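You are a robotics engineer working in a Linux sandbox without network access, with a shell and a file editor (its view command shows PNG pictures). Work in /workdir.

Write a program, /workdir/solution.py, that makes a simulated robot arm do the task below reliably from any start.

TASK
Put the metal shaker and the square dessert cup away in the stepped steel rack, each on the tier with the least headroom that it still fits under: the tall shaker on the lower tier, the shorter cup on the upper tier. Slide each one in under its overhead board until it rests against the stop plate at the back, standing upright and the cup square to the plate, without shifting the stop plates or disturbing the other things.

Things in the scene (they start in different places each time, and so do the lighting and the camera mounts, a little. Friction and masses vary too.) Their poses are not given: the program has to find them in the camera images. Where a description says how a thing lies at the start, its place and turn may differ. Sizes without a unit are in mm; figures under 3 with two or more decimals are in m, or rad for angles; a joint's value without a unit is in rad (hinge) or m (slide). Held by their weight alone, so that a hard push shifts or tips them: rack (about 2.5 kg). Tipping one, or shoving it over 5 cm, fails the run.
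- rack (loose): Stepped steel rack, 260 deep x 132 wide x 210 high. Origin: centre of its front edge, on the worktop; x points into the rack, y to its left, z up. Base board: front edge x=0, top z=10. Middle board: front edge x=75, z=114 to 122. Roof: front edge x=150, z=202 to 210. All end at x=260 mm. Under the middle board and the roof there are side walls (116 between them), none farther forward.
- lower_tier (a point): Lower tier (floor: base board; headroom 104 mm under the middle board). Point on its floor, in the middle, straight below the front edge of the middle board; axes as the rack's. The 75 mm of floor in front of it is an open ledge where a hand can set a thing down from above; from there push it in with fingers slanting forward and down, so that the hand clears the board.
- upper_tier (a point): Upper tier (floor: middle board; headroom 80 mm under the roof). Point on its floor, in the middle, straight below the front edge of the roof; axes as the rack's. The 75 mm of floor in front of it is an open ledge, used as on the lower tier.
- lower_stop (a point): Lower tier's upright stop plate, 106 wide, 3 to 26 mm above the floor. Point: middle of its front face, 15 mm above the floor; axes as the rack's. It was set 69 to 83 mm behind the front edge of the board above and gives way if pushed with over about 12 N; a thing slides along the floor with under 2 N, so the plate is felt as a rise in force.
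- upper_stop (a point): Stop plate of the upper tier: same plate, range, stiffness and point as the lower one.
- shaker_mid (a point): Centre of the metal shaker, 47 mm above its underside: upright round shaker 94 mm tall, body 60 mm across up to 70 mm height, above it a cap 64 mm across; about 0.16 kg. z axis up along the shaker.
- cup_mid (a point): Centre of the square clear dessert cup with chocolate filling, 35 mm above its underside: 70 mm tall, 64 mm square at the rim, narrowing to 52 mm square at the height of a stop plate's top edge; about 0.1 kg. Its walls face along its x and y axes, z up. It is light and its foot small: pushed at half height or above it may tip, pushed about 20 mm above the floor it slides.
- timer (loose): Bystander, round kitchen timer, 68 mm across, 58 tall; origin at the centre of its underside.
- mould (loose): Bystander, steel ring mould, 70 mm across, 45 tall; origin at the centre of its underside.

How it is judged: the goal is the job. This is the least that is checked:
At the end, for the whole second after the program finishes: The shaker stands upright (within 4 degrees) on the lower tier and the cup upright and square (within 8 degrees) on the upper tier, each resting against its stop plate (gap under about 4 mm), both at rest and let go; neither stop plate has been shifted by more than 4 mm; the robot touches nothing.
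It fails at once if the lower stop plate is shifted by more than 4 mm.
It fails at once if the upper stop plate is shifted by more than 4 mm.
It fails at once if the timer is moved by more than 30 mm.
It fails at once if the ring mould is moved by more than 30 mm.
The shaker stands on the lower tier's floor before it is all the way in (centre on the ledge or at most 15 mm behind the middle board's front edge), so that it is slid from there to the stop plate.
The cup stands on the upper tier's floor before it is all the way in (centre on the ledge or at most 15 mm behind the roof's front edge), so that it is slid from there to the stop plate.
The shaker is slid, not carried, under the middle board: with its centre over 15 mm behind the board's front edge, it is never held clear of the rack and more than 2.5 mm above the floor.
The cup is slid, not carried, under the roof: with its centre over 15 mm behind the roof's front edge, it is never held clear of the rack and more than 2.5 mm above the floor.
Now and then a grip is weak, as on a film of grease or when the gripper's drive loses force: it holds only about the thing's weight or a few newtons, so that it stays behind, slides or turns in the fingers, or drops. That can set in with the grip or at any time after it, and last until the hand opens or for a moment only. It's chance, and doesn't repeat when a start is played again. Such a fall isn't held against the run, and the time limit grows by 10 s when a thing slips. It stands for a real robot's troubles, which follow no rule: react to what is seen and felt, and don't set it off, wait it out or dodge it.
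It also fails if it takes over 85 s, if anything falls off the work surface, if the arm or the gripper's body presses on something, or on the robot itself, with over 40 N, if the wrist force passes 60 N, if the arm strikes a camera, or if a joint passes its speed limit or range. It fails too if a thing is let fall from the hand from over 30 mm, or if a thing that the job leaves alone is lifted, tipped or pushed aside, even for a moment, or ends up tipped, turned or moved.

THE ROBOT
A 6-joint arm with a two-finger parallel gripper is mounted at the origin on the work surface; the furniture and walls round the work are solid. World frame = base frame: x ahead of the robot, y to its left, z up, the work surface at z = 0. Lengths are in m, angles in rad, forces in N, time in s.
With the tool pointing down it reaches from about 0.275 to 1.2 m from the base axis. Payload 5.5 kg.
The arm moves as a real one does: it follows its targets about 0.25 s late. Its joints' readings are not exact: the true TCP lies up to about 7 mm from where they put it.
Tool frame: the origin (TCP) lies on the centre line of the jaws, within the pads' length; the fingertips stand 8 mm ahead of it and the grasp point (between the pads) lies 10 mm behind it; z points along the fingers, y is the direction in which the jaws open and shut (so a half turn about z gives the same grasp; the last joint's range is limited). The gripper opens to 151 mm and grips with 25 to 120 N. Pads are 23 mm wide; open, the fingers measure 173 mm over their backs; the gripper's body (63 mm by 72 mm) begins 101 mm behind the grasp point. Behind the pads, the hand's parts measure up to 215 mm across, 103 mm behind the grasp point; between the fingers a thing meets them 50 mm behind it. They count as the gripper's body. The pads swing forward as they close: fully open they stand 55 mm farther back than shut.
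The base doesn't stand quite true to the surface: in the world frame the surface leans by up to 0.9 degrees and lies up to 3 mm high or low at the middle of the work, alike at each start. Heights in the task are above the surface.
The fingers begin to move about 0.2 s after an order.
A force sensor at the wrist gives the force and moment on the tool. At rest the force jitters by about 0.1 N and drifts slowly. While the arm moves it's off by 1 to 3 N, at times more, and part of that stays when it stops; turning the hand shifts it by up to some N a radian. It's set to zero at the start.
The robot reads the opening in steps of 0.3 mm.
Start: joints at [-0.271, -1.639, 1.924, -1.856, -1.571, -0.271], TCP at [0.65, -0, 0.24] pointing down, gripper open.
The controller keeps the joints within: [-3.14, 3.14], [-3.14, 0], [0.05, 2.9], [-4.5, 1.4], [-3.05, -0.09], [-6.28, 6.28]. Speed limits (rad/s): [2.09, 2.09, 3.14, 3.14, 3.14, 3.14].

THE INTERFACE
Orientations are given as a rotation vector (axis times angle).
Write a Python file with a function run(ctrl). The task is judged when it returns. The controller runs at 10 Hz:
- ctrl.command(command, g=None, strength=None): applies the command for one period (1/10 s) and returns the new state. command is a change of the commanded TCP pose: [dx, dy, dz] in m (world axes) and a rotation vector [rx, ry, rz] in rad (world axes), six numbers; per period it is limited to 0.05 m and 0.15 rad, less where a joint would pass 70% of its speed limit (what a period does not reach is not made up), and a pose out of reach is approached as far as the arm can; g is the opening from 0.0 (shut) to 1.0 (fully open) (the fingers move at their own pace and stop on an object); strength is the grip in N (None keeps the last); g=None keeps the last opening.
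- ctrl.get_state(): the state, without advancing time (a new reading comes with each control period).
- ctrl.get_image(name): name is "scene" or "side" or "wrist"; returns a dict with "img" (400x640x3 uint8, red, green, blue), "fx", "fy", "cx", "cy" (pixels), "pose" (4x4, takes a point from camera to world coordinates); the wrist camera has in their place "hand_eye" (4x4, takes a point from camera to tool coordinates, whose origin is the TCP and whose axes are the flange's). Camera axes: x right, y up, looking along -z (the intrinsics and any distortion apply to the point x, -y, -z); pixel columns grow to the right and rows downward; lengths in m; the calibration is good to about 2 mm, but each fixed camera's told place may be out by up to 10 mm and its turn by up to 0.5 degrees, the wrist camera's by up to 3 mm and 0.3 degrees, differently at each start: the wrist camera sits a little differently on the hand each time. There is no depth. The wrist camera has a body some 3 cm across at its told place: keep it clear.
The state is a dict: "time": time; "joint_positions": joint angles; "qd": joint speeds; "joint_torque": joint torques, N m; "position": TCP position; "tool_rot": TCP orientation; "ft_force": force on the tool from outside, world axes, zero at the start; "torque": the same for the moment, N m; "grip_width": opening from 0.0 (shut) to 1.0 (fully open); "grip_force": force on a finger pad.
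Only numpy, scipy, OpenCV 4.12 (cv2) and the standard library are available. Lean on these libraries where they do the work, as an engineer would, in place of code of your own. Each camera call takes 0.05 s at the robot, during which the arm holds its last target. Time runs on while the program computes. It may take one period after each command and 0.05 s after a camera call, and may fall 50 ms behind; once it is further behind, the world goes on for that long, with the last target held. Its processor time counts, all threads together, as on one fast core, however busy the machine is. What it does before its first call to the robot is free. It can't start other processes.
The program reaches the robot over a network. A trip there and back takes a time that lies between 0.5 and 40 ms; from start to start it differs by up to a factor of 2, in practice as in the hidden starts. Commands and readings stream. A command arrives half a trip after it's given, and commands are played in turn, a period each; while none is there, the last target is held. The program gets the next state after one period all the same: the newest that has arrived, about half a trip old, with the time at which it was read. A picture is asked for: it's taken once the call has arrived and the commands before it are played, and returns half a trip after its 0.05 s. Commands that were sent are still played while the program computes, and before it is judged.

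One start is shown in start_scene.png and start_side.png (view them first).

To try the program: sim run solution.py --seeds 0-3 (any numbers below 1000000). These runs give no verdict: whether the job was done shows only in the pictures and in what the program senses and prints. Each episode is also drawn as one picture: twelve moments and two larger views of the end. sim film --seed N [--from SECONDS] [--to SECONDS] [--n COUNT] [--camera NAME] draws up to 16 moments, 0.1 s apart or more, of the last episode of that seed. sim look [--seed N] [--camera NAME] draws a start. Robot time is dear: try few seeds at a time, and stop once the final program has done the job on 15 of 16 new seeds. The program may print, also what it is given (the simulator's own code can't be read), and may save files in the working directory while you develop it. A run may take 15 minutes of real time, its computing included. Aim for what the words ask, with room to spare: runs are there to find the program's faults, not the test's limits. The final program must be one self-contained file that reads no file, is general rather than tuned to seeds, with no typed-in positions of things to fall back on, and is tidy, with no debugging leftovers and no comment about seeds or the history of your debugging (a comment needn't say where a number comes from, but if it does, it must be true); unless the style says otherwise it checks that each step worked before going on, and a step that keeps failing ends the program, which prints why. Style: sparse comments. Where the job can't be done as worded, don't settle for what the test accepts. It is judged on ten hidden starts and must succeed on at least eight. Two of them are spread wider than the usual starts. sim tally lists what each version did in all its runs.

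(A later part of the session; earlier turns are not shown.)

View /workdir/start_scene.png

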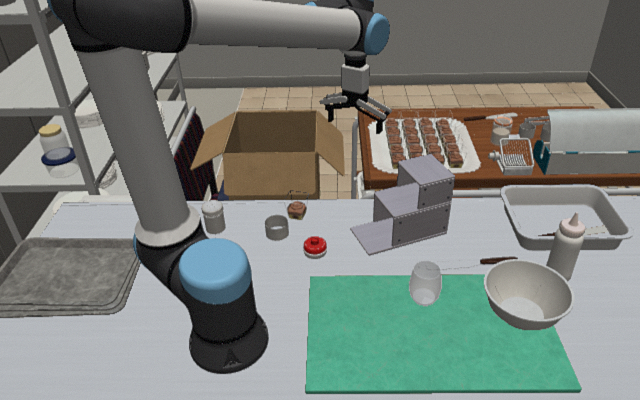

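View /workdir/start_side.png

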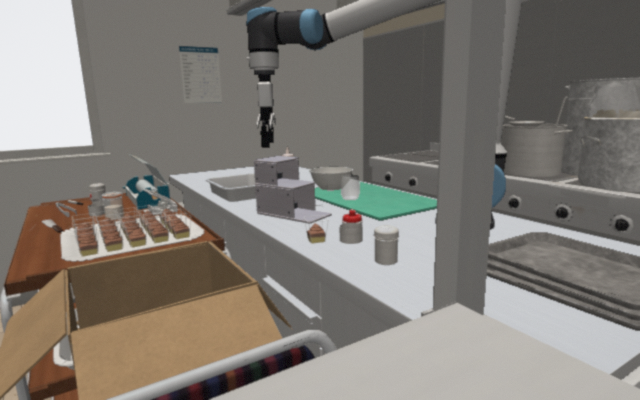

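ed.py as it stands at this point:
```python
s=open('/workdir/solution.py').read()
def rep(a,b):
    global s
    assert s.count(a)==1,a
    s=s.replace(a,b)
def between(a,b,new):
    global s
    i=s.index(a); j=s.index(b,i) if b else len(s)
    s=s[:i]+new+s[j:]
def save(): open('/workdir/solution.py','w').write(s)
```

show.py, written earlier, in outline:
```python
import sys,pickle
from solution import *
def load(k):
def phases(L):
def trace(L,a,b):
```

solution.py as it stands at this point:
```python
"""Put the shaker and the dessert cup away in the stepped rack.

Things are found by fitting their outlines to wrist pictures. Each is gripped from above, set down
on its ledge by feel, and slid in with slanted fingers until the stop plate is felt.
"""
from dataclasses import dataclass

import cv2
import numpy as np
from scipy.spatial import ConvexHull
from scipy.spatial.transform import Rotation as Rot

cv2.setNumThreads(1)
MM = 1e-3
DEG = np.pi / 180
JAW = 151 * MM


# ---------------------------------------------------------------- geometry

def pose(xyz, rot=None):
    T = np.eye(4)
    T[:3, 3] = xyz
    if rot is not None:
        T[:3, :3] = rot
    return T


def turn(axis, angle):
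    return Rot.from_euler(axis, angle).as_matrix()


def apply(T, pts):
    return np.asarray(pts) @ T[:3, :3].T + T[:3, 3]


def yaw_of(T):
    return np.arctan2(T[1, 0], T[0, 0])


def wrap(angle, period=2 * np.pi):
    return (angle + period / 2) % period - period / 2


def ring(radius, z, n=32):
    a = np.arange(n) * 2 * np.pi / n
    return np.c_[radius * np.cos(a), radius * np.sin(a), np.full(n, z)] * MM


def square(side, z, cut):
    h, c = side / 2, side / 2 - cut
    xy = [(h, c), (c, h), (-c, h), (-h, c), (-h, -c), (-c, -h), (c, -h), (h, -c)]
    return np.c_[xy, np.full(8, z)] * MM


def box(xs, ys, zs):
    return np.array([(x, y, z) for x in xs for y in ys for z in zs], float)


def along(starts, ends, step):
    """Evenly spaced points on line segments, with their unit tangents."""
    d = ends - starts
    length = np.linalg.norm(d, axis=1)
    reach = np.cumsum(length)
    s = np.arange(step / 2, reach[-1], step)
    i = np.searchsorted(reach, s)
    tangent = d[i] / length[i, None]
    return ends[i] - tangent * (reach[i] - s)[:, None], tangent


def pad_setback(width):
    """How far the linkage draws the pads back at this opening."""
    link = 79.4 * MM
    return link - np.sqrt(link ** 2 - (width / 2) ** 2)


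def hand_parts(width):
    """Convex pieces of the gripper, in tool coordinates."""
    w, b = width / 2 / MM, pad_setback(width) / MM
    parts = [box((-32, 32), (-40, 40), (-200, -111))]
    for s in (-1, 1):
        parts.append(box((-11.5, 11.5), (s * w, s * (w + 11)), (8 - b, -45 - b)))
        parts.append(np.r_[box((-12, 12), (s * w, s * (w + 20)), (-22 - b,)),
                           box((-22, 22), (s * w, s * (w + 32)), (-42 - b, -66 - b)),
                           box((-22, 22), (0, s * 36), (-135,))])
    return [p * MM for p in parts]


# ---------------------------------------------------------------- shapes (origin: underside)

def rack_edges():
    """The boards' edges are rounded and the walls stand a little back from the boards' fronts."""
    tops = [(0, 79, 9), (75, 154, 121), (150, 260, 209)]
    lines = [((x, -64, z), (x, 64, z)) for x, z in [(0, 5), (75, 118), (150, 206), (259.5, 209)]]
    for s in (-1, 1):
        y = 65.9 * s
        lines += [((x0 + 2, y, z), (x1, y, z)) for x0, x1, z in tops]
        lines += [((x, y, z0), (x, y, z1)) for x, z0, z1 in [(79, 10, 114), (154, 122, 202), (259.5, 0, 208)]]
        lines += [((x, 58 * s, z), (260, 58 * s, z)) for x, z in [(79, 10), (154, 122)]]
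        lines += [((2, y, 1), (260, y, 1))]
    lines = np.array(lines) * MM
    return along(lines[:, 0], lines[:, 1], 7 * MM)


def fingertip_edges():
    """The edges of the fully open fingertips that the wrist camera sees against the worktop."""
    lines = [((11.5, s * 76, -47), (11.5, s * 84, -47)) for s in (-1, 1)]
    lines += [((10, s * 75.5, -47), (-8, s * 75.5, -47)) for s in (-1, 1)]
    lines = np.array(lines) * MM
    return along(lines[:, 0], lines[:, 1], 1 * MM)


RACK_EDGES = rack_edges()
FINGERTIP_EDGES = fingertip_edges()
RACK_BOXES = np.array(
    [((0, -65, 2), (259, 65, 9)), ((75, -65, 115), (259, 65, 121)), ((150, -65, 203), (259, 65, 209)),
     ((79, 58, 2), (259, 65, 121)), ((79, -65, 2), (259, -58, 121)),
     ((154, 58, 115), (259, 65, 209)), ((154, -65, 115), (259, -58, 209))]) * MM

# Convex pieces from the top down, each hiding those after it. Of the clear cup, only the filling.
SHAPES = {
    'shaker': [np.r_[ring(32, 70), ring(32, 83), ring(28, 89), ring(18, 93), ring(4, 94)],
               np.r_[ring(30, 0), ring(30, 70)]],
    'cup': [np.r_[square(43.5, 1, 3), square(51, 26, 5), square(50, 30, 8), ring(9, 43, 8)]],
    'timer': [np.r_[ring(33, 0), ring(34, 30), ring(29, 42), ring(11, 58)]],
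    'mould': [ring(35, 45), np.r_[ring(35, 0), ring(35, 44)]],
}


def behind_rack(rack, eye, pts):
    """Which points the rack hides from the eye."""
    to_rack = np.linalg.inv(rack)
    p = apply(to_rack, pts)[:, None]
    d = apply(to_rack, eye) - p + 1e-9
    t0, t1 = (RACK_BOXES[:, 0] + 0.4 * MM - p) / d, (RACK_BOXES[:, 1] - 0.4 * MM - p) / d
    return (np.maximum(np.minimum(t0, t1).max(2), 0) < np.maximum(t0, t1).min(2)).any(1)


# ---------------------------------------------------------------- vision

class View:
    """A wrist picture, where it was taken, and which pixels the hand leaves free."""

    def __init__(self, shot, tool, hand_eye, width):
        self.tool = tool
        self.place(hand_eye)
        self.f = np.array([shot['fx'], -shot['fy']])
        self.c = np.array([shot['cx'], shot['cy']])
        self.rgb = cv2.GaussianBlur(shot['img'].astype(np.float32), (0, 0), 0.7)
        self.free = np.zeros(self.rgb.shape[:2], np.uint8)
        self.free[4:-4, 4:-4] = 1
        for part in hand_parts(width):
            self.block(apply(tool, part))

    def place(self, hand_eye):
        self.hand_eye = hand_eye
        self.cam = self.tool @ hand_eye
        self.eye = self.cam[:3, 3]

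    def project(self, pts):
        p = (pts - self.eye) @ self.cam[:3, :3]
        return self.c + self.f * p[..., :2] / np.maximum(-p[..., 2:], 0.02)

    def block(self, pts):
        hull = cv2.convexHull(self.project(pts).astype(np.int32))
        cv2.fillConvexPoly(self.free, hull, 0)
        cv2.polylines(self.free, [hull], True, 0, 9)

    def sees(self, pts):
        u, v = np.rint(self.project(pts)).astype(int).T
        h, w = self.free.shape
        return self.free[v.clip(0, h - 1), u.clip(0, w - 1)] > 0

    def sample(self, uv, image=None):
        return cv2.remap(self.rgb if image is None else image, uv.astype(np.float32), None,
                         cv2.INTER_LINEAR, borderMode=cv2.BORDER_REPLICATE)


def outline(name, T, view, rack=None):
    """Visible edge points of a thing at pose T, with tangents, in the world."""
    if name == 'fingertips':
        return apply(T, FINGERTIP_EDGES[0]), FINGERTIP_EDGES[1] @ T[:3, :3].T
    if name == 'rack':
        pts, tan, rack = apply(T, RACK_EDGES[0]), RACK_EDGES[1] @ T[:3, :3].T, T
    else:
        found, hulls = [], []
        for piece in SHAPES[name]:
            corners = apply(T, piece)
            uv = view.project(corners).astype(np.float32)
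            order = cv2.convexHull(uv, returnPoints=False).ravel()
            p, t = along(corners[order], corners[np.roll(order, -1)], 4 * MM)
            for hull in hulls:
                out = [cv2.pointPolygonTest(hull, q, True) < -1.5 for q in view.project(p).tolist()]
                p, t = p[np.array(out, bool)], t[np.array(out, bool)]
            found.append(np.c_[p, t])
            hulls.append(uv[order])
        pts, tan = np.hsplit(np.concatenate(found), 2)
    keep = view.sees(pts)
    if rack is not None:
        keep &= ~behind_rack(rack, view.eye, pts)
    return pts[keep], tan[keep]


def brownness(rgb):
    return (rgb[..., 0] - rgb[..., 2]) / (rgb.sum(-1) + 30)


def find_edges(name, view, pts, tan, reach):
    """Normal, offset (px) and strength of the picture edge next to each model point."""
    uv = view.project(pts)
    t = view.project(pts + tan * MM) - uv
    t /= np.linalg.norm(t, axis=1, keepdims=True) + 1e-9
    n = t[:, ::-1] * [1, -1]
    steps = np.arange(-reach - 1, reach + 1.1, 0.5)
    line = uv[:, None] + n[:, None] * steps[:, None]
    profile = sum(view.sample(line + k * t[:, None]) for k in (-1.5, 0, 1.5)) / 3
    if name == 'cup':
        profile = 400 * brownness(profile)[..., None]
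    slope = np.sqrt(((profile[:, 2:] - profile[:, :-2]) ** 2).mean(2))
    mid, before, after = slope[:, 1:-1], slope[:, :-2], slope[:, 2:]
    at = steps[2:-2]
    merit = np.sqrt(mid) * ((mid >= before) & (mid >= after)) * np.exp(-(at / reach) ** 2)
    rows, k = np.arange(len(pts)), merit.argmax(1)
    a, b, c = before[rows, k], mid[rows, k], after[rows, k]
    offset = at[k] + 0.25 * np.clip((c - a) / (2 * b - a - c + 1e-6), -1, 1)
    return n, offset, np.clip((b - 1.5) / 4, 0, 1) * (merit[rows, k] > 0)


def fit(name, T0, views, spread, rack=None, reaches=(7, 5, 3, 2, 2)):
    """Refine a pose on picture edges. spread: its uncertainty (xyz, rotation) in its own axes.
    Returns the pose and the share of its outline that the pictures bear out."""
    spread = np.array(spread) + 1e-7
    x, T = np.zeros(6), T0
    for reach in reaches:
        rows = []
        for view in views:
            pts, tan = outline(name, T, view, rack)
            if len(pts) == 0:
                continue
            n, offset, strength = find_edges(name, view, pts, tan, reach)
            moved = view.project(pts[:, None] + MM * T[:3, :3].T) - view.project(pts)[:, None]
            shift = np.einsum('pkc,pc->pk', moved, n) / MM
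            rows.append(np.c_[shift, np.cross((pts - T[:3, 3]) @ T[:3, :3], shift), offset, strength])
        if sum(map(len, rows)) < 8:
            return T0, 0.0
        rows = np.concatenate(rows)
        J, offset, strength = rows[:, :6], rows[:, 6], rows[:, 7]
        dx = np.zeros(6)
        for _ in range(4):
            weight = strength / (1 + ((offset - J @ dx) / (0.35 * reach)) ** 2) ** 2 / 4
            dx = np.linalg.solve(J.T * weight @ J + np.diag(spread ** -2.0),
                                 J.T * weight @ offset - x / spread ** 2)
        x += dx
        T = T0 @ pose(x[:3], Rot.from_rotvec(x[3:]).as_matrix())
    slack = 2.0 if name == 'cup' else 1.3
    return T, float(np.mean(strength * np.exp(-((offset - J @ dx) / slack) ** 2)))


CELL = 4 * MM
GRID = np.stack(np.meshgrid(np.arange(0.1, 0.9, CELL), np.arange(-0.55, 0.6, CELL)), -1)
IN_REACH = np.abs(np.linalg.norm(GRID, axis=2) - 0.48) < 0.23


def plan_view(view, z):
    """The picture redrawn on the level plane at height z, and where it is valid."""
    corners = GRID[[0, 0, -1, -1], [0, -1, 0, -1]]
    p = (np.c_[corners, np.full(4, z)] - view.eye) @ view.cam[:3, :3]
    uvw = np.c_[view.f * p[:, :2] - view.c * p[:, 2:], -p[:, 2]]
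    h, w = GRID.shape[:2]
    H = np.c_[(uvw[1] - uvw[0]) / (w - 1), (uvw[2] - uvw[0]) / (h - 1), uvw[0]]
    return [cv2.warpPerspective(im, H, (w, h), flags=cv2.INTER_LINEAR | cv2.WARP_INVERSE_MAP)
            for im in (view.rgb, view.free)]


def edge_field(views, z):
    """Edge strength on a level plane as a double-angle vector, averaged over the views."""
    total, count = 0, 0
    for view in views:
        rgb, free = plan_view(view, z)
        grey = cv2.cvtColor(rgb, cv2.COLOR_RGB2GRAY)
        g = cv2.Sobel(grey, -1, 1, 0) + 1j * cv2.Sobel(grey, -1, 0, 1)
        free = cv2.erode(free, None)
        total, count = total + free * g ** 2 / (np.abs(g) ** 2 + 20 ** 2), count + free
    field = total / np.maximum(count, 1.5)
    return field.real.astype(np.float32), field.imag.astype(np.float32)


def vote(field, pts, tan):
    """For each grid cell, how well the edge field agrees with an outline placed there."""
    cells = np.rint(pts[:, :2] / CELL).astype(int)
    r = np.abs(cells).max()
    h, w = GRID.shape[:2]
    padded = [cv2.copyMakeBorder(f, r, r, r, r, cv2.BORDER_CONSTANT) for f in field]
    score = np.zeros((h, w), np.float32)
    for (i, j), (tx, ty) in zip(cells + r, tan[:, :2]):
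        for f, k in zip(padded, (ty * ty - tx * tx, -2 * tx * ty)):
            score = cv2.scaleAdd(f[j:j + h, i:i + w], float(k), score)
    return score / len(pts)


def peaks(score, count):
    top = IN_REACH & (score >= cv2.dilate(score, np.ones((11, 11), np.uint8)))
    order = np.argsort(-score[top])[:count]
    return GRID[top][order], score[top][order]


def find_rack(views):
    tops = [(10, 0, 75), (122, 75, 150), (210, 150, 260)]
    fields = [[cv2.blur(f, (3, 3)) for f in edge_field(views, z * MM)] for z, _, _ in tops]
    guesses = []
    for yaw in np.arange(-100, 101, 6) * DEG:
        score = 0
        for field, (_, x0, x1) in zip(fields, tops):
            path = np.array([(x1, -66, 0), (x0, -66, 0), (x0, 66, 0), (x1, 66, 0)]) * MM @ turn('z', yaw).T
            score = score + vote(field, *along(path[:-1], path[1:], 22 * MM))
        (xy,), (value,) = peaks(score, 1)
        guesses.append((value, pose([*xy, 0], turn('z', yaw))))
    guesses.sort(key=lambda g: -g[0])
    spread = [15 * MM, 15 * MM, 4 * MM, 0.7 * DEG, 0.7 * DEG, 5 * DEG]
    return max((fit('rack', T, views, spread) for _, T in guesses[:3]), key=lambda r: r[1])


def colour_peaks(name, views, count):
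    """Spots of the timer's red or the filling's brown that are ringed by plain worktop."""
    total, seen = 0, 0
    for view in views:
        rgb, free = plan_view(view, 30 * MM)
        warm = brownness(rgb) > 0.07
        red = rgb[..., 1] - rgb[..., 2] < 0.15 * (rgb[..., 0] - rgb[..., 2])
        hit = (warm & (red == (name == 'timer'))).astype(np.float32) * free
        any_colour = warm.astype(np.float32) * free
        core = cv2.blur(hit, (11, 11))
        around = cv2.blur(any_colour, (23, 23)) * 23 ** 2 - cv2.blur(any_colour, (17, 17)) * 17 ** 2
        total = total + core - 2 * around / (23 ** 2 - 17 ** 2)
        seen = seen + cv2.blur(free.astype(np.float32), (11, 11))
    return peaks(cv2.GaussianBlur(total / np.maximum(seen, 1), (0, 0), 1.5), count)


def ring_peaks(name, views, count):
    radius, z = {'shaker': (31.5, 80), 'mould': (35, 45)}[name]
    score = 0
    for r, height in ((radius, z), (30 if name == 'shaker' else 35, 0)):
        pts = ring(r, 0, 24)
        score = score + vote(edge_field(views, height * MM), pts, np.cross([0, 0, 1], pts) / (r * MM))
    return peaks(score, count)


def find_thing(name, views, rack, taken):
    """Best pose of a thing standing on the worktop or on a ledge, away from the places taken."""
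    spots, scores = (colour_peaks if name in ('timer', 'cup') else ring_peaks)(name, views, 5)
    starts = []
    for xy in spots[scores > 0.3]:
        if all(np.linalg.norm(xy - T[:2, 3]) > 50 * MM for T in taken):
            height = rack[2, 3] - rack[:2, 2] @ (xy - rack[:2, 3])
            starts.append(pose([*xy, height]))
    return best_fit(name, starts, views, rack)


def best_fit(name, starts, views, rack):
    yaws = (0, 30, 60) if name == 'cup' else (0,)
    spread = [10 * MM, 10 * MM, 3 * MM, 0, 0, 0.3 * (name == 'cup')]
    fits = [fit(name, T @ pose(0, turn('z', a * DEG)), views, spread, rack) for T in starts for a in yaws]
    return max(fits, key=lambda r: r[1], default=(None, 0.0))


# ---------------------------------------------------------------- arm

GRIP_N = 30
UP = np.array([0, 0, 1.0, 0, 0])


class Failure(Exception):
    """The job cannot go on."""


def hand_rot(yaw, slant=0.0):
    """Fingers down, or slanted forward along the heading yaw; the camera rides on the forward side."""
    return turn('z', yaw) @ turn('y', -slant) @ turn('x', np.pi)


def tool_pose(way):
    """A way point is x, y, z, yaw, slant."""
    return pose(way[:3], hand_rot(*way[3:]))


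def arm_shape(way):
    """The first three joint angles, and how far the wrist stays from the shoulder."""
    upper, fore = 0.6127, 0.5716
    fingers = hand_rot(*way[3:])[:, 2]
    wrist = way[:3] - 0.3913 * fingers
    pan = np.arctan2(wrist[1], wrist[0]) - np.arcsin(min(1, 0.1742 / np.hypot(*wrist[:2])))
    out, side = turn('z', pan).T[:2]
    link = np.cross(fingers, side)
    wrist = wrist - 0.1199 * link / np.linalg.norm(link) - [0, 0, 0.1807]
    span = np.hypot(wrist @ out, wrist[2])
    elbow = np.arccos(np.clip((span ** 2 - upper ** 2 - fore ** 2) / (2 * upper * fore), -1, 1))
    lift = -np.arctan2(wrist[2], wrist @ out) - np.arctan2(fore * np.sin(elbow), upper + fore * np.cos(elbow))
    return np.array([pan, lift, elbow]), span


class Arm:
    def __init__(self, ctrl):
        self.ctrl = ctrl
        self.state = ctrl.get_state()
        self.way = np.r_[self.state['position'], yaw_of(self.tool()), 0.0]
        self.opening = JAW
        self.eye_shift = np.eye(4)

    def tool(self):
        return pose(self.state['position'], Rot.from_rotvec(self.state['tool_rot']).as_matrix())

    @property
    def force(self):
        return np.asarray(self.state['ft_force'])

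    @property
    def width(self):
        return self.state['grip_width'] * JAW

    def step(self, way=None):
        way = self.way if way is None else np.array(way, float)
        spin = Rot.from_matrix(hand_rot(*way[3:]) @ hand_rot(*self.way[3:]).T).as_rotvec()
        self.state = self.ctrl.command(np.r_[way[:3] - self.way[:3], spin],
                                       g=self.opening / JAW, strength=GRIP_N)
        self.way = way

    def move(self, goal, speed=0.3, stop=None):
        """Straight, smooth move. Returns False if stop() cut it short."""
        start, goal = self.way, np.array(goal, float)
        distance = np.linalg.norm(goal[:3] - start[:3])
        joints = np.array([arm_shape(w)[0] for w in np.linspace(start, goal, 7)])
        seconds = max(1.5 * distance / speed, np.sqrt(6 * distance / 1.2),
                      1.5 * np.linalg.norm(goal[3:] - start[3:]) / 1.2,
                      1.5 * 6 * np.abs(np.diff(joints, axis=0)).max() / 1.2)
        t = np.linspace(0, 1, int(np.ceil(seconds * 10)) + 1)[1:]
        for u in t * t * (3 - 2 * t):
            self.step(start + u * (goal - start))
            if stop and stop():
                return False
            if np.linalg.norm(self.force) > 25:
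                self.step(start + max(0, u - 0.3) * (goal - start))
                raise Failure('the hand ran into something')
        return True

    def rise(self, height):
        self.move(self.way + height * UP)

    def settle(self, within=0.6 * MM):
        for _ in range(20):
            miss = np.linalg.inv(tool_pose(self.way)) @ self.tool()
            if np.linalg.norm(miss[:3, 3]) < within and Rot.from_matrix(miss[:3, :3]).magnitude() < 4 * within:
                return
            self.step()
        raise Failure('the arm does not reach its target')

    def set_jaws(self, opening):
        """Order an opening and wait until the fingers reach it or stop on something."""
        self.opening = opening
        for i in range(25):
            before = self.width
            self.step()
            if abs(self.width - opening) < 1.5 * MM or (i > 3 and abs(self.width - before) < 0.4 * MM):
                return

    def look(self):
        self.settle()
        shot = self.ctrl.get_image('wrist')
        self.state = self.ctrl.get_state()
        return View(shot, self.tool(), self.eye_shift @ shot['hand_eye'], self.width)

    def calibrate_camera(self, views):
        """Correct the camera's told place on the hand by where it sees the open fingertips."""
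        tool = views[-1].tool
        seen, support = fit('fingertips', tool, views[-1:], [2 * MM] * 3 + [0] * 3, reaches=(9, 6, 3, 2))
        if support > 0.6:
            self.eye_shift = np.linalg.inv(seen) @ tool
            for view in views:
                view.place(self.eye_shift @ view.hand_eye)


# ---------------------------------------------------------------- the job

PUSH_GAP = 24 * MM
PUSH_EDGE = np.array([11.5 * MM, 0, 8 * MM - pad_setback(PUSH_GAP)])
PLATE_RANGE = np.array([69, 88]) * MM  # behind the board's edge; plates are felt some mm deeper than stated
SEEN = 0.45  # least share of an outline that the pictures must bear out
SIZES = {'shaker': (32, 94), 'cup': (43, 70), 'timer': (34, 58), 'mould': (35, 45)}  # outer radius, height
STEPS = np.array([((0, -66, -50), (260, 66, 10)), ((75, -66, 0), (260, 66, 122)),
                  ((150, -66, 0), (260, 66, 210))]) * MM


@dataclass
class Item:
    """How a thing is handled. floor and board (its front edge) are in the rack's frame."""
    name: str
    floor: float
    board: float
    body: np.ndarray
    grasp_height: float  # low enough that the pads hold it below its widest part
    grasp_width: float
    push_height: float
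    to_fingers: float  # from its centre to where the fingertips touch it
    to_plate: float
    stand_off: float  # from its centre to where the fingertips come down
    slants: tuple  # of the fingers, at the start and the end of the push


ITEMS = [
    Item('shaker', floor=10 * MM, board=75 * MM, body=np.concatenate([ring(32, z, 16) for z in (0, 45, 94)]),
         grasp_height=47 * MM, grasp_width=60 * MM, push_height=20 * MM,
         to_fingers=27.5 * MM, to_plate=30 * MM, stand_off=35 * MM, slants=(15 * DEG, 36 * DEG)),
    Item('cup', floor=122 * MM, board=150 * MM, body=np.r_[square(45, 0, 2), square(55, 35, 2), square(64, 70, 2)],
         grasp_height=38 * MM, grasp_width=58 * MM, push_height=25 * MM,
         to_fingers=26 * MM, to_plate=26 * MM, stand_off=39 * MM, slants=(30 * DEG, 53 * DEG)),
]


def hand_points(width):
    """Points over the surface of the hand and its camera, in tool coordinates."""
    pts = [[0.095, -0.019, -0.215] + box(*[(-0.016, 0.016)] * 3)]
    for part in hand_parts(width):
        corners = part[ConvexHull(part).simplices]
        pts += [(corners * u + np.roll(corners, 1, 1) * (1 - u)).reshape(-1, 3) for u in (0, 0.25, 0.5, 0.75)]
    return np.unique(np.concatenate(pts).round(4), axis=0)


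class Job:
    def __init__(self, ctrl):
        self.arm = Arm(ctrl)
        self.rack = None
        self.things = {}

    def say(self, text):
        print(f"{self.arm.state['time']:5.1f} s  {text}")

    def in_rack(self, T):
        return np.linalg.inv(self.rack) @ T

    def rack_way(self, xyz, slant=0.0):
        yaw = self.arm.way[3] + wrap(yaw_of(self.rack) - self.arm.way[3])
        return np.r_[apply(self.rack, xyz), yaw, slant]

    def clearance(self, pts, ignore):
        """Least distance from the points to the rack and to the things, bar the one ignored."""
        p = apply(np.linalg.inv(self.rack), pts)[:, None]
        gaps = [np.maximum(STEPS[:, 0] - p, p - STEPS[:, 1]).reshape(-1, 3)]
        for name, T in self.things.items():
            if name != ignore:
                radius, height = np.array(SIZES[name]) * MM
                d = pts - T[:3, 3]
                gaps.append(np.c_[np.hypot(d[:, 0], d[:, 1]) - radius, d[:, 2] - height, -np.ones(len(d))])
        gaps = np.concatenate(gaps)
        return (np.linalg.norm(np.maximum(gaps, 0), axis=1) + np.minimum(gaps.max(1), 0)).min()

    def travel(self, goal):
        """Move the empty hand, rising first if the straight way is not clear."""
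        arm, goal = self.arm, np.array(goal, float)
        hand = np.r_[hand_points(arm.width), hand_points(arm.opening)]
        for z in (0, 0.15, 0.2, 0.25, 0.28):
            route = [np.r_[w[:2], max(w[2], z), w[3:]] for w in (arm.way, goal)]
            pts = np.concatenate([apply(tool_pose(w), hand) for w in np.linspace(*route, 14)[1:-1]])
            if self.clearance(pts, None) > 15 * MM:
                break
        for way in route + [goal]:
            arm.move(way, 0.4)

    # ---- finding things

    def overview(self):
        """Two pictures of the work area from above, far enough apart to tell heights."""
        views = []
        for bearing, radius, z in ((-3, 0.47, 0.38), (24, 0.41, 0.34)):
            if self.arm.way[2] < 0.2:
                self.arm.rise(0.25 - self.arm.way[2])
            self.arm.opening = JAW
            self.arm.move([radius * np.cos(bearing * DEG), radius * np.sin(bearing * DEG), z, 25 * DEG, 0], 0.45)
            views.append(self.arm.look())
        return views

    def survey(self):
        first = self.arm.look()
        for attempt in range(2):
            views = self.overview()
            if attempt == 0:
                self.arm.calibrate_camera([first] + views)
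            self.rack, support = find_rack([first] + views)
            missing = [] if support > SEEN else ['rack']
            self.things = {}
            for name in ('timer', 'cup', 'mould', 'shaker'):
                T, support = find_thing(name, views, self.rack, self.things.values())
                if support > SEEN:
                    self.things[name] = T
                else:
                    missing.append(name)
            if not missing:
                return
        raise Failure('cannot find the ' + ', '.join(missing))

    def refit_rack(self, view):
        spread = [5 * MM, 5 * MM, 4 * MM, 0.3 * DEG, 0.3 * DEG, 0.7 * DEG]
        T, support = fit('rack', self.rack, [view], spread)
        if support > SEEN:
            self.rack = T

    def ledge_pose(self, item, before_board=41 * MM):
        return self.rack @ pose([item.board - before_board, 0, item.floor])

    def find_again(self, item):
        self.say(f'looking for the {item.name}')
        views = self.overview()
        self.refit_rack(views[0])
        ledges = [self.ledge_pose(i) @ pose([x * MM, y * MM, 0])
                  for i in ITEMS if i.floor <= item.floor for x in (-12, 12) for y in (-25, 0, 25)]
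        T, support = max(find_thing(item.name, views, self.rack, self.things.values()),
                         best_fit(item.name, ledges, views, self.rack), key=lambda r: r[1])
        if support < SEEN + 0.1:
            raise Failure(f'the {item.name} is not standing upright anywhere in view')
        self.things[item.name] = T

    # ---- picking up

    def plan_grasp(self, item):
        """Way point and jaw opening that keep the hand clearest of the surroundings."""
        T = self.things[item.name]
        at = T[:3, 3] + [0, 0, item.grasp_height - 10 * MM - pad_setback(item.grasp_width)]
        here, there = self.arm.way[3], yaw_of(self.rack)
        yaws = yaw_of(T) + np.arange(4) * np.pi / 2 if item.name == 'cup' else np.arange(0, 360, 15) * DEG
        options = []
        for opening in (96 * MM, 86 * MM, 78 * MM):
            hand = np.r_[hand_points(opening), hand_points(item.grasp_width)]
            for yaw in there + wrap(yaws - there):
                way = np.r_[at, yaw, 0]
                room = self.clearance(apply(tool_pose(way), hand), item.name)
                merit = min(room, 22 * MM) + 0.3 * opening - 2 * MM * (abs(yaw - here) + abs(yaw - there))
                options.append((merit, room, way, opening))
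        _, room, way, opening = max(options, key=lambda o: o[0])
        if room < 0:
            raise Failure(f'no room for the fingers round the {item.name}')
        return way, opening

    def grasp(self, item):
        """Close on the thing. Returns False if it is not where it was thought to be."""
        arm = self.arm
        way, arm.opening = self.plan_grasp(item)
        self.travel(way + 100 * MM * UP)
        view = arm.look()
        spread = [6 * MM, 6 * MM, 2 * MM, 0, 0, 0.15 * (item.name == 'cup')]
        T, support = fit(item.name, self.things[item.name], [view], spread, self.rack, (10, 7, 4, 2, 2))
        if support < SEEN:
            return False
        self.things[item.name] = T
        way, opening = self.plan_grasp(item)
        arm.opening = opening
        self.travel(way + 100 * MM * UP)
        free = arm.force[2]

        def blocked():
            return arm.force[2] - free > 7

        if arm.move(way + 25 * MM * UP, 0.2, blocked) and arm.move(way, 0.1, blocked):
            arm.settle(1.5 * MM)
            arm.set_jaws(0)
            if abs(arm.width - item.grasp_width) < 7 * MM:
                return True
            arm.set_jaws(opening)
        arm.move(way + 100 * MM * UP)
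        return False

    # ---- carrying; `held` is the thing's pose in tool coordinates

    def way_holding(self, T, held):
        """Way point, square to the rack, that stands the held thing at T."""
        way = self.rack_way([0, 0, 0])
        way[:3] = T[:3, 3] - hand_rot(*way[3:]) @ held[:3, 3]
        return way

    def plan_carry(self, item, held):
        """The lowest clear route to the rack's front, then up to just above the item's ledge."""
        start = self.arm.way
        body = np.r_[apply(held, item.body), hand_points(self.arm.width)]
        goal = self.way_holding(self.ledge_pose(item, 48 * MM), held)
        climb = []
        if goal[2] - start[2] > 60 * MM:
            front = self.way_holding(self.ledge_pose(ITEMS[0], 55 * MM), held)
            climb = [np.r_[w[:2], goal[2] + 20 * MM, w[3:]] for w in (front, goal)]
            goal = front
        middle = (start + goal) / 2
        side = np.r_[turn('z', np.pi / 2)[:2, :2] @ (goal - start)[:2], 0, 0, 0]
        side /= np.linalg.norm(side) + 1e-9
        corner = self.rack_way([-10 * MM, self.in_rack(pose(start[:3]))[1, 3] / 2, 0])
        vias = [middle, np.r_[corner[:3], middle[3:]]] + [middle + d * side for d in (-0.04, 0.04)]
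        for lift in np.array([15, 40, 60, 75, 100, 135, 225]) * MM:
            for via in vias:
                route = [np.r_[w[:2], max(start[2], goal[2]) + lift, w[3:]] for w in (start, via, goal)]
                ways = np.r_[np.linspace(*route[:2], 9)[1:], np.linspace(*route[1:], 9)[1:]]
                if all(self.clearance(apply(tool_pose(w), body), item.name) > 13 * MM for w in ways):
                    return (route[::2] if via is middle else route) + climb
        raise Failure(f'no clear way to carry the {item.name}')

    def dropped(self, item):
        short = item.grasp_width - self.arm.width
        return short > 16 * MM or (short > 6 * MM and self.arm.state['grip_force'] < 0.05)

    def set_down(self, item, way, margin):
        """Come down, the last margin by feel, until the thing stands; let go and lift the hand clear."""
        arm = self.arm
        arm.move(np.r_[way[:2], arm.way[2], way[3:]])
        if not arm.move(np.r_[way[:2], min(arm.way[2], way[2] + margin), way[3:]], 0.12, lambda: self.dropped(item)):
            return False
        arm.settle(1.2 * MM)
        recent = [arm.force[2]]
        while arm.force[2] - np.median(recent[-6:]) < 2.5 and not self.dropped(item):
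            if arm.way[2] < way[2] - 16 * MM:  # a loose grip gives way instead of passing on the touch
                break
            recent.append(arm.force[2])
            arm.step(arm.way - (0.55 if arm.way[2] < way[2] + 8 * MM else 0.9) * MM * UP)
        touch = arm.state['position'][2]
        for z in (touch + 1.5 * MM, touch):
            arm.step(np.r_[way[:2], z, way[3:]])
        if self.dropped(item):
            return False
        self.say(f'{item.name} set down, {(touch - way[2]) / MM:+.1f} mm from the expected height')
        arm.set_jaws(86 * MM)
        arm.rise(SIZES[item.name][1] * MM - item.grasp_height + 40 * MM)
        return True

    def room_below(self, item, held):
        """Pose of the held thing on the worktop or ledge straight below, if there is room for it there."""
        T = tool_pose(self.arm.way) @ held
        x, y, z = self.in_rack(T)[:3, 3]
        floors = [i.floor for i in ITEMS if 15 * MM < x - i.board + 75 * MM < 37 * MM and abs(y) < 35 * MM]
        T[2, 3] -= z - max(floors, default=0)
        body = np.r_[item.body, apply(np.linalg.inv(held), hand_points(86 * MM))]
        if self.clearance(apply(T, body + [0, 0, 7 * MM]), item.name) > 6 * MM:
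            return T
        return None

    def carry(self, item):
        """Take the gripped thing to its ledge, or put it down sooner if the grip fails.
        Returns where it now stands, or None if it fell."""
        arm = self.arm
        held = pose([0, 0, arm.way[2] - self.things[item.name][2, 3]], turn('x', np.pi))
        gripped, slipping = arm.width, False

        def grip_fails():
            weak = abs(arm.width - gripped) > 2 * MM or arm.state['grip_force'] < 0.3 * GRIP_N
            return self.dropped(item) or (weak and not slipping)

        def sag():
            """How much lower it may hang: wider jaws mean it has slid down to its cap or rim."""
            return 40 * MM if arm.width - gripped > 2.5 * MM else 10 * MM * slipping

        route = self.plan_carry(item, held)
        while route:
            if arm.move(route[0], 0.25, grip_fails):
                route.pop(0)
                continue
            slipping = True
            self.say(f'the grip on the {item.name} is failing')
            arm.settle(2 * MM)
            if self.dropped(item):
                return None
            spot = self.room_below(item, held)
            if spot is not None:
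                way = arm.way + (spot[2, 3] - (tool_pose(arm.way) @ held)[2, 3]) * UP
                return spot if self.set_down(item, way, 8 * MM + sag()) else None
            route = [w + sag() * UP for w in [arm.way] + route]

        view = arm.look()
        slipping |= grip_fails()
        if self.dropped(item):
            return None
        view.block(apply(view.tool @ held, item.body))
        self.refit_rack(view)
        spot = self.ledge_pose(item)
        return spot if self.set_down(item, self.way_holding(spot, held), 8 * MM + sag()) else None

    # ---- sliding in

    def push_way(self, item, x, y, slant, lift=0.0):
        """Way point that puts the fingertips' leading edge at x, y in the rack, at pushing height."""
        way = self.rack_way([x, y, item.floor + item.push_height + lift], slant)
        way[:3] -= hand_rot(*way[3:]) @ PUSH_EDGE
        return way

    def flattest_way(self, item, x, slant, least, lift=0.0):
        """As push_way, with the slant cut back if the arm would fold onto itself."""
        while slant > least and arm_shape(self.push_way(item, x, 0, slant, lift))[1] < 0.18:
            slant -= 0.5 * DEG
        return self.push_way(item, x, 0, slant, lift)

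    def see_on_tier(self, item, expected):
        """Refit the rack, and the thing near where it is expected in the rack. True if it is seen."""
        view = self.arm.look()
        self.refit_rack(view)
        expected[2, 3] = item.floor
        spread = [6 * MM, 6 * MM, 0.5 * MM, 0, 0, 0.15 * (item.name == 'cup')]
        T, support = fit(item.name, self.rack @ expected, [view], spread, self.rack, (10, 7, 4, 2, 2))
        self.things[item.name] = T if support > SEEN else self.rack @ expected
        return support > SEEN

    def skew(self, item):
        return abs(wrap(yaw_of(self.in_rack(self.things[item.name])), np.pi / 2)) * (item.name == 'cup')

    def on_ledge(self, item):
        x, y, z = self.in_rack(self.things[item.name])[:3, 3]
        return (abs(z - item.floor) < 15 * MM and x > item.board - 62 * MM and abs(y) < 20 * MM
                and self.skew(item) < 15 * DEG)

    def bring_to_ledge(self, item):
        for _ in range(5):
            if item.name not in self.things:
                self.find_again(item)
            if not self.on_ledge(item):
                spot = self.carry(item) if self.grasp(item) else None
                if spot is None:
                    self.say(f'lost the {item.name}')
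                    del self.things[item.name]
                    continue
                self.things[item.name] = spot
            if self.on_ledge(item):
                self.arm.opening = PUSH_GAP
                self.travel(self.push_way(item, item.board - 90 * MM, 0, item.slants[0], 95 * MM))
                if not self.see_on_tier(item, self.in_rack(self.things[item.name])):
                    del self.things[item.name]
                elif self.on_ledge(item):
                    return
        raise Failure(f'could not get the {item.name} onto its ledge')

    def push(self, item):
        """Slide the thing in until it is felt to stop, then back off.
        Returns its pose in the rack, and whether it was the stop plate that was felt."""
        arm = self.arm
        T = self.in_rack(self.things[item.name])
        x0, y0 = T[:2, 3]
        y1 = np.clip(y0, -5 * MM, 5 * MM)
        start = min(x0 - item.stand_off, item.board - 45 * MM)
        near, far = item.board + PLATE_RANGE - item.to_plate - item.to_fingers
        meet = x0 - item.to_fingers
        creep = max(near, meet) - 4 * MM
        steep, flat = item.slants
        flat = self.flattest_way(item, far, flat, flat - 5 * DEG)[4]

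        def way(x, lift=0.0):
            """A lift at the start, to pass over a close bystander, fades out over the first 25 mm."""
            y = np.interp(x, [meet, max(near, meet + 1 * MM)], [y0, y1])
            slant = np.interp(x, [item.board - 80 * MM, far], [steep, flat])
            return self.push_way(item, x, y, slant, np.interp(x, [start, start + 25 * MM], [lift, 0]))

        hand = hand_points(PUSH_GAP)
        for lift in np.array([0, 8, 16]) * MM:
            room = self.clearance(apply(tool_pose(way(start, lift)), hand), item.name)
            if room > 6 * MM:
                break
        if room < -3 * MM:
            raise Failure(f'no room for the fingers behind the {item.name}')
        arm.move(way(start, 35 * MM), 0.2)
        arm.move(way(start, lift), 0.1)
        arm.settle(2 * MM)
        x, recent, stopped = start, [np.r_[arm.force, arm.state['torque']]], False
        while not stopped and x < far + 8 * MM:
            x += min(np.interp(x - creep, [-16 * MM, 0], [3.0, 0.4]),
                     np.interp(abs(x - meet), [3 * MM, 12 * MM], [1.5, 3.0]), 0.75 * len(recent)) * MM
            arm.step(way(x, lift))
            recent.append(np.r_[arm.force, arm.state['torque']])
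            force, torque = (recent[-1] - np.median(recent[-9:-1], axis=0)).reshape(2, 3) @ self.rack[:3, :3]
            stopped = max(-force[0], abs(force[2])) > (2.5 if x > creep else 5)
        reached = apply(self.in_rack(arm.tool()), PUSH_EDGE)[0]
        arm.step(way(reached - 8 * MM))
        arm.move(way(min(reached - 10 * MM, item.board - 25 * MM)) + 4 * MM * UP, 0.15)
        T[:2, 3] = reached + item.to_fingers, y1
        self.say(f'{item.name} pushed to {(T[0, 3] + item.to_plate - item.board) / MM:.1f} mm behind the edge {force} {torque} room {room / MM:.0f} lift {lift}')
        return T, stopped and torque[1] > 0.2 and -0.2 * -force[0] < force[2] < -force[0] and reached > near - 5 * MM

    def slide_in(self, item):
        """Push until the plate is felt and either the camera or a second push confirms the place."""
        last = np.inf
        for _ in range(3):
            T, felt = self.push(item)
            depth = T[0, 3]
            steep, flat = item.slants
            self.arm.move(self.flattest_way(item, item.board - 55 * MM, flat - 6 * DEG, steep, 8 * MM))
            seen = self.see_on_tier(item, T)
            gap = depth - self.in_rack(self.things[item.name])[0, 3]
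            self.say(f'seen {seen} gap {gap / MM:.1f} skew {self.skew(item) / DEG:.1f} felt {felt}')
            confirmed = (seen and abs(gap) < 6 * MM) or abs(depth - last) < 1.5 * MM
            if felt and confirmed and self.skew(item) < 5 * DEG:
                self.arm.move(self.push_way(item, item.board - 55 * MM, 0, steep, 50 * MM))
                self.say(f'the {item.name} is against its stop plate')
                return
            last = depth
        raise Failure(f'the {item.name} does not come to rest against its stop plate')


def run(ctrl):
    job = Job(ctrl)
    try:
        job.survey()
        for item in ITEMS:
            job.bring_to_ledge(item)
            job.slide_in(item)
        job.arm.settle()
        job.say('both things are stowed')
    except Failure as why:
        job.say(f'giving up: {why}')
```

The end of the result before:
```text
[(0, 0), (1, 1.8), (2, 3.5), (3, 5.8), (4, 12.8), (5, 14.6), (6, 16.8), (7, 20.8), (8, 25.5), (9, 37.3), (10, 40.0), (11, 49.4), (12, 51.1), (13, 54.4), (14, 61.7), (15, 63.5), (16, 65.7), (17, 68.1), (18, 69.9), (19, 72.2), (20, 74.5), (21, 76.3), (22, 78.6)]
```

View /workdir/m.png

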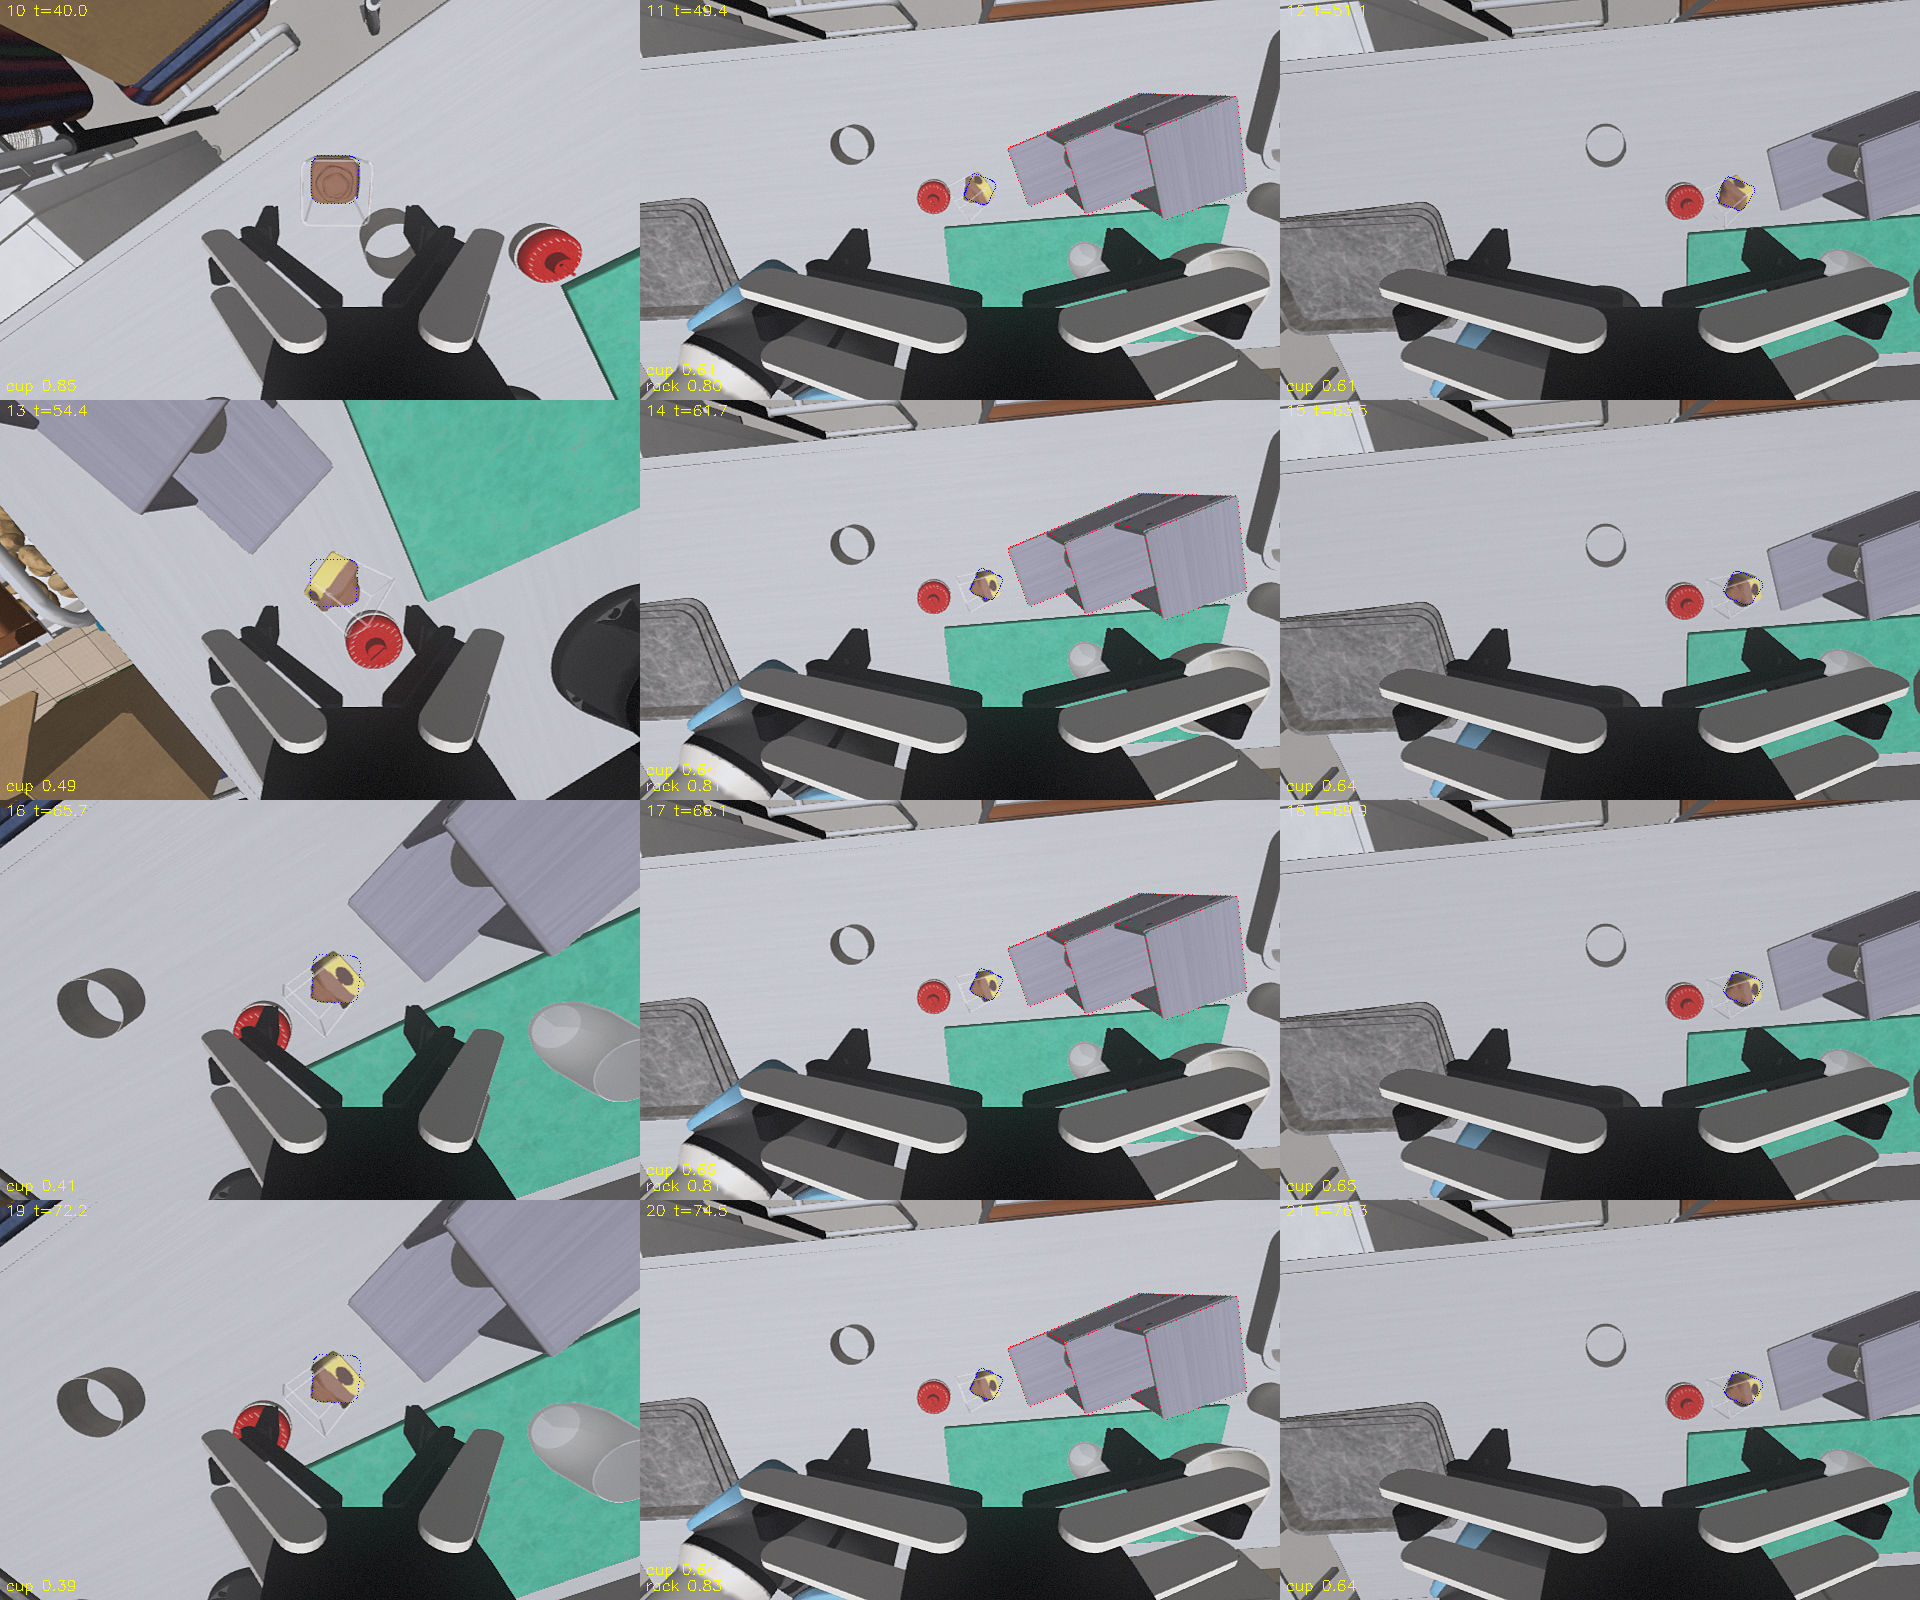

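```bash
cd /workdir; python3 - <<'E'
from ed import *
rep("import ConvexHull","import ConvexHull, Delaunay")
between("        middle = (start + goal) / 2\n","    def dropped",'''        # Detours stay between the things and the rack, where there is known to be worktop below.
        known = [T[:2, 3] for T in self.things.values()] + list(apply(self.rack, STEPS[0] * [0, 1, 0])[:, :2])
        vias = GRID[::7, ::7].reshape(-1, 2)
        vias = np.r_[[(start + goal)[:2] / 2], vias[Delaunay(known).find_simplex(vias) >= 0]]
        first, second = (np.linalg.norm(vias - w[:2], axis=1) + 1e-6 for w in (start, goal))
        for lift in np.array([15, 60, 75, 100, 135, 225]) * MM:
            z = max(start[2], goal[2]) + lift
            for i in np.argsort(first + second)[:40]:
                via = np.r_[vias[i], z, start[3:] + (goal - start)[3:] * first[i] / (first[i] + second[i])]
                route = [np.r_[w[:2], z, w[3:]] for w in (start, via, goal)]
                ways = np.concatenate([np.linspace(a, b, 2 + int(length / 0.025))[1:]
                                       for a, b, length in zip(route, route[1:], (first[i], second[i]))])
                if all(self.clearance(apply(tool_pose(w), body), item.name) > 13 * MM for w in ways):
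                    return (route if i else route[::2]) + climb
        raise Failure(f'no clear way to carry the {item.name}')

''')
rep('''        if support < SEEN:
            return False
        self.things[item.name] = T
        way, opening''','''        if support < SEEN + 0.1:
            return False
        self.things[item.name] = T
        way, opening''')
rep("for _ in range(5):","for _ in range(4):")
save()
E
cat > t16.py <<'E'
from show import *
import time,glob
class A: pass
out=[]
for f in sorted(glob.glob('d/r_*.pkl')):
    L=pickle.load(open(f,'rb')); J=Job.__new__(Job); J.things={}; best={}
    for n,T0,T,s,vs,rack,who in L['fits']:
        if max(vs)<=2 and s>best.get(n,(0,))[0] and n!='fingertips': best[n]=(s,T)
    J.rack=best.pop('rack')[1]; J.things={n:T for n,(s,T) in best.items()}; J.arm=A(); J.arm.way=np.array([0,0,0,.43,0]); 
    im=np.full((330,330,3),255,'u1'); px=lambda p:(int(330-(p[1]+.25)*450),int(330-(p[0]-.1)*450))
    for n,T in J.things.items(): cv2.circle(im,px(T[:3,3]),15,{'cup':(0,90,160),'timer':(0,0,255),'mould':(90,90,90),'shaker':(200,100,0)}[n],2)
    cv2.polylines(im,[np.array([px(p) for p in apply(J.rack,np.array([(0,-66,0),(260,-66,0),(260,66,0),(0,66,0)])*MM)])],True,0)
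    for k,it in enumerate(ITEMS):
        t=time.process_time(); w,op=J.plan_grasp(it); J.arm.way=w; J.arm.width=.058
        held=pose([0,0,w[2]-J.things[it.name][2,3]],turn('x',np.pi)); t1=time.process_time(); r=J.plan_carry(it,held)
        print(f[4:9],it.name,round(op/MM),round(w[3]/DEG),'room',round(J.clearance(apply(tool_pose(w),hand_points(op)),it.name)/MM),'lift',round((r[0][2]-w[2])/MM),len(r),'cpu %.2f %.2f'%(t1-t,time.process_time()-t1))
        cv2.polylines(im,[np.array([px(p) for p in r])],False,(0,160,0)); cv2.putText(im,str(round((r[0][2]-w[2])/MM)),(5+50*k,20),0,.6,0)
        J.things[it.name]=J.rack@pose([.12,0,.01]); J.arm.way=J.rack_way([0,0,0])
    out.append(im)
while len(out)%5: out.append(out[0]*0)
cv2.imwrite('m.png',np.vstack([np.hstack(out[i:i+5]) for i in range(0,len(out),5)]))
E
python3 t16.py
```

View /workdir/m.png

```text
18473 shaker 96 30 room 21 lift 24 3 cpu 0.06 0.04
18473 cup 96 -55 room 79 lift 69 4 cpu 0.03 0.14
20335 shaker 96 15 room 31 lift 25 3 cpu 0.09 0.08
20335 cup 96 -22 room 53 lift 24 4 cpu 0.05 0.03
38815 shaker 96 0 room 28 lift 24 2 cpu 0.15 0.02
38815 cup 96 -33 room 78 lift 67 4 cpu 0.05 0.17
40555 shaker 96 0 room 121 lift 23 2 cpu 0.05 0.01
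40555 cup 96 -19 room 28 lift 85 4 cpu 0.03 0.18
57520 shaker 96 0 room 61 lift 23 3 cpu 0.06 0.19
57520 cup 96 -60 room 43 lift 25 4 cpu 0.02 0.01
66664 shaker 96 0 room 115 lift 66 3 cpu 0.10 0.28
66664 cup 96 -11 room 54 lift 23 4 cpu 0.02 0.01
70529 shaker 96 15 room 26 lift 71 2 cpu 0.10 0.13
70529 cup 96 -33 room 109 lift 26 5 cpu 0.03 0.22
79404 shaker 96 0 room 42 lift 23 2 cpu 0.07 0.02
79404 cup 96 -49 room 90 lift 25 4 cpu 0.05 0.04
83079 shaker 96 0 room 92 lift 25 2 cpu 0.14 0.02
83079 cup 96 -120 room 56 lift 68 4 cpu 0.04 0.11
98783 shaker 96 0 room 56 lift 24 2 cpu 0.10 0.02
98783 cup 96 -4 room 33 lift 28 4 cpu 0.05 0.03
```

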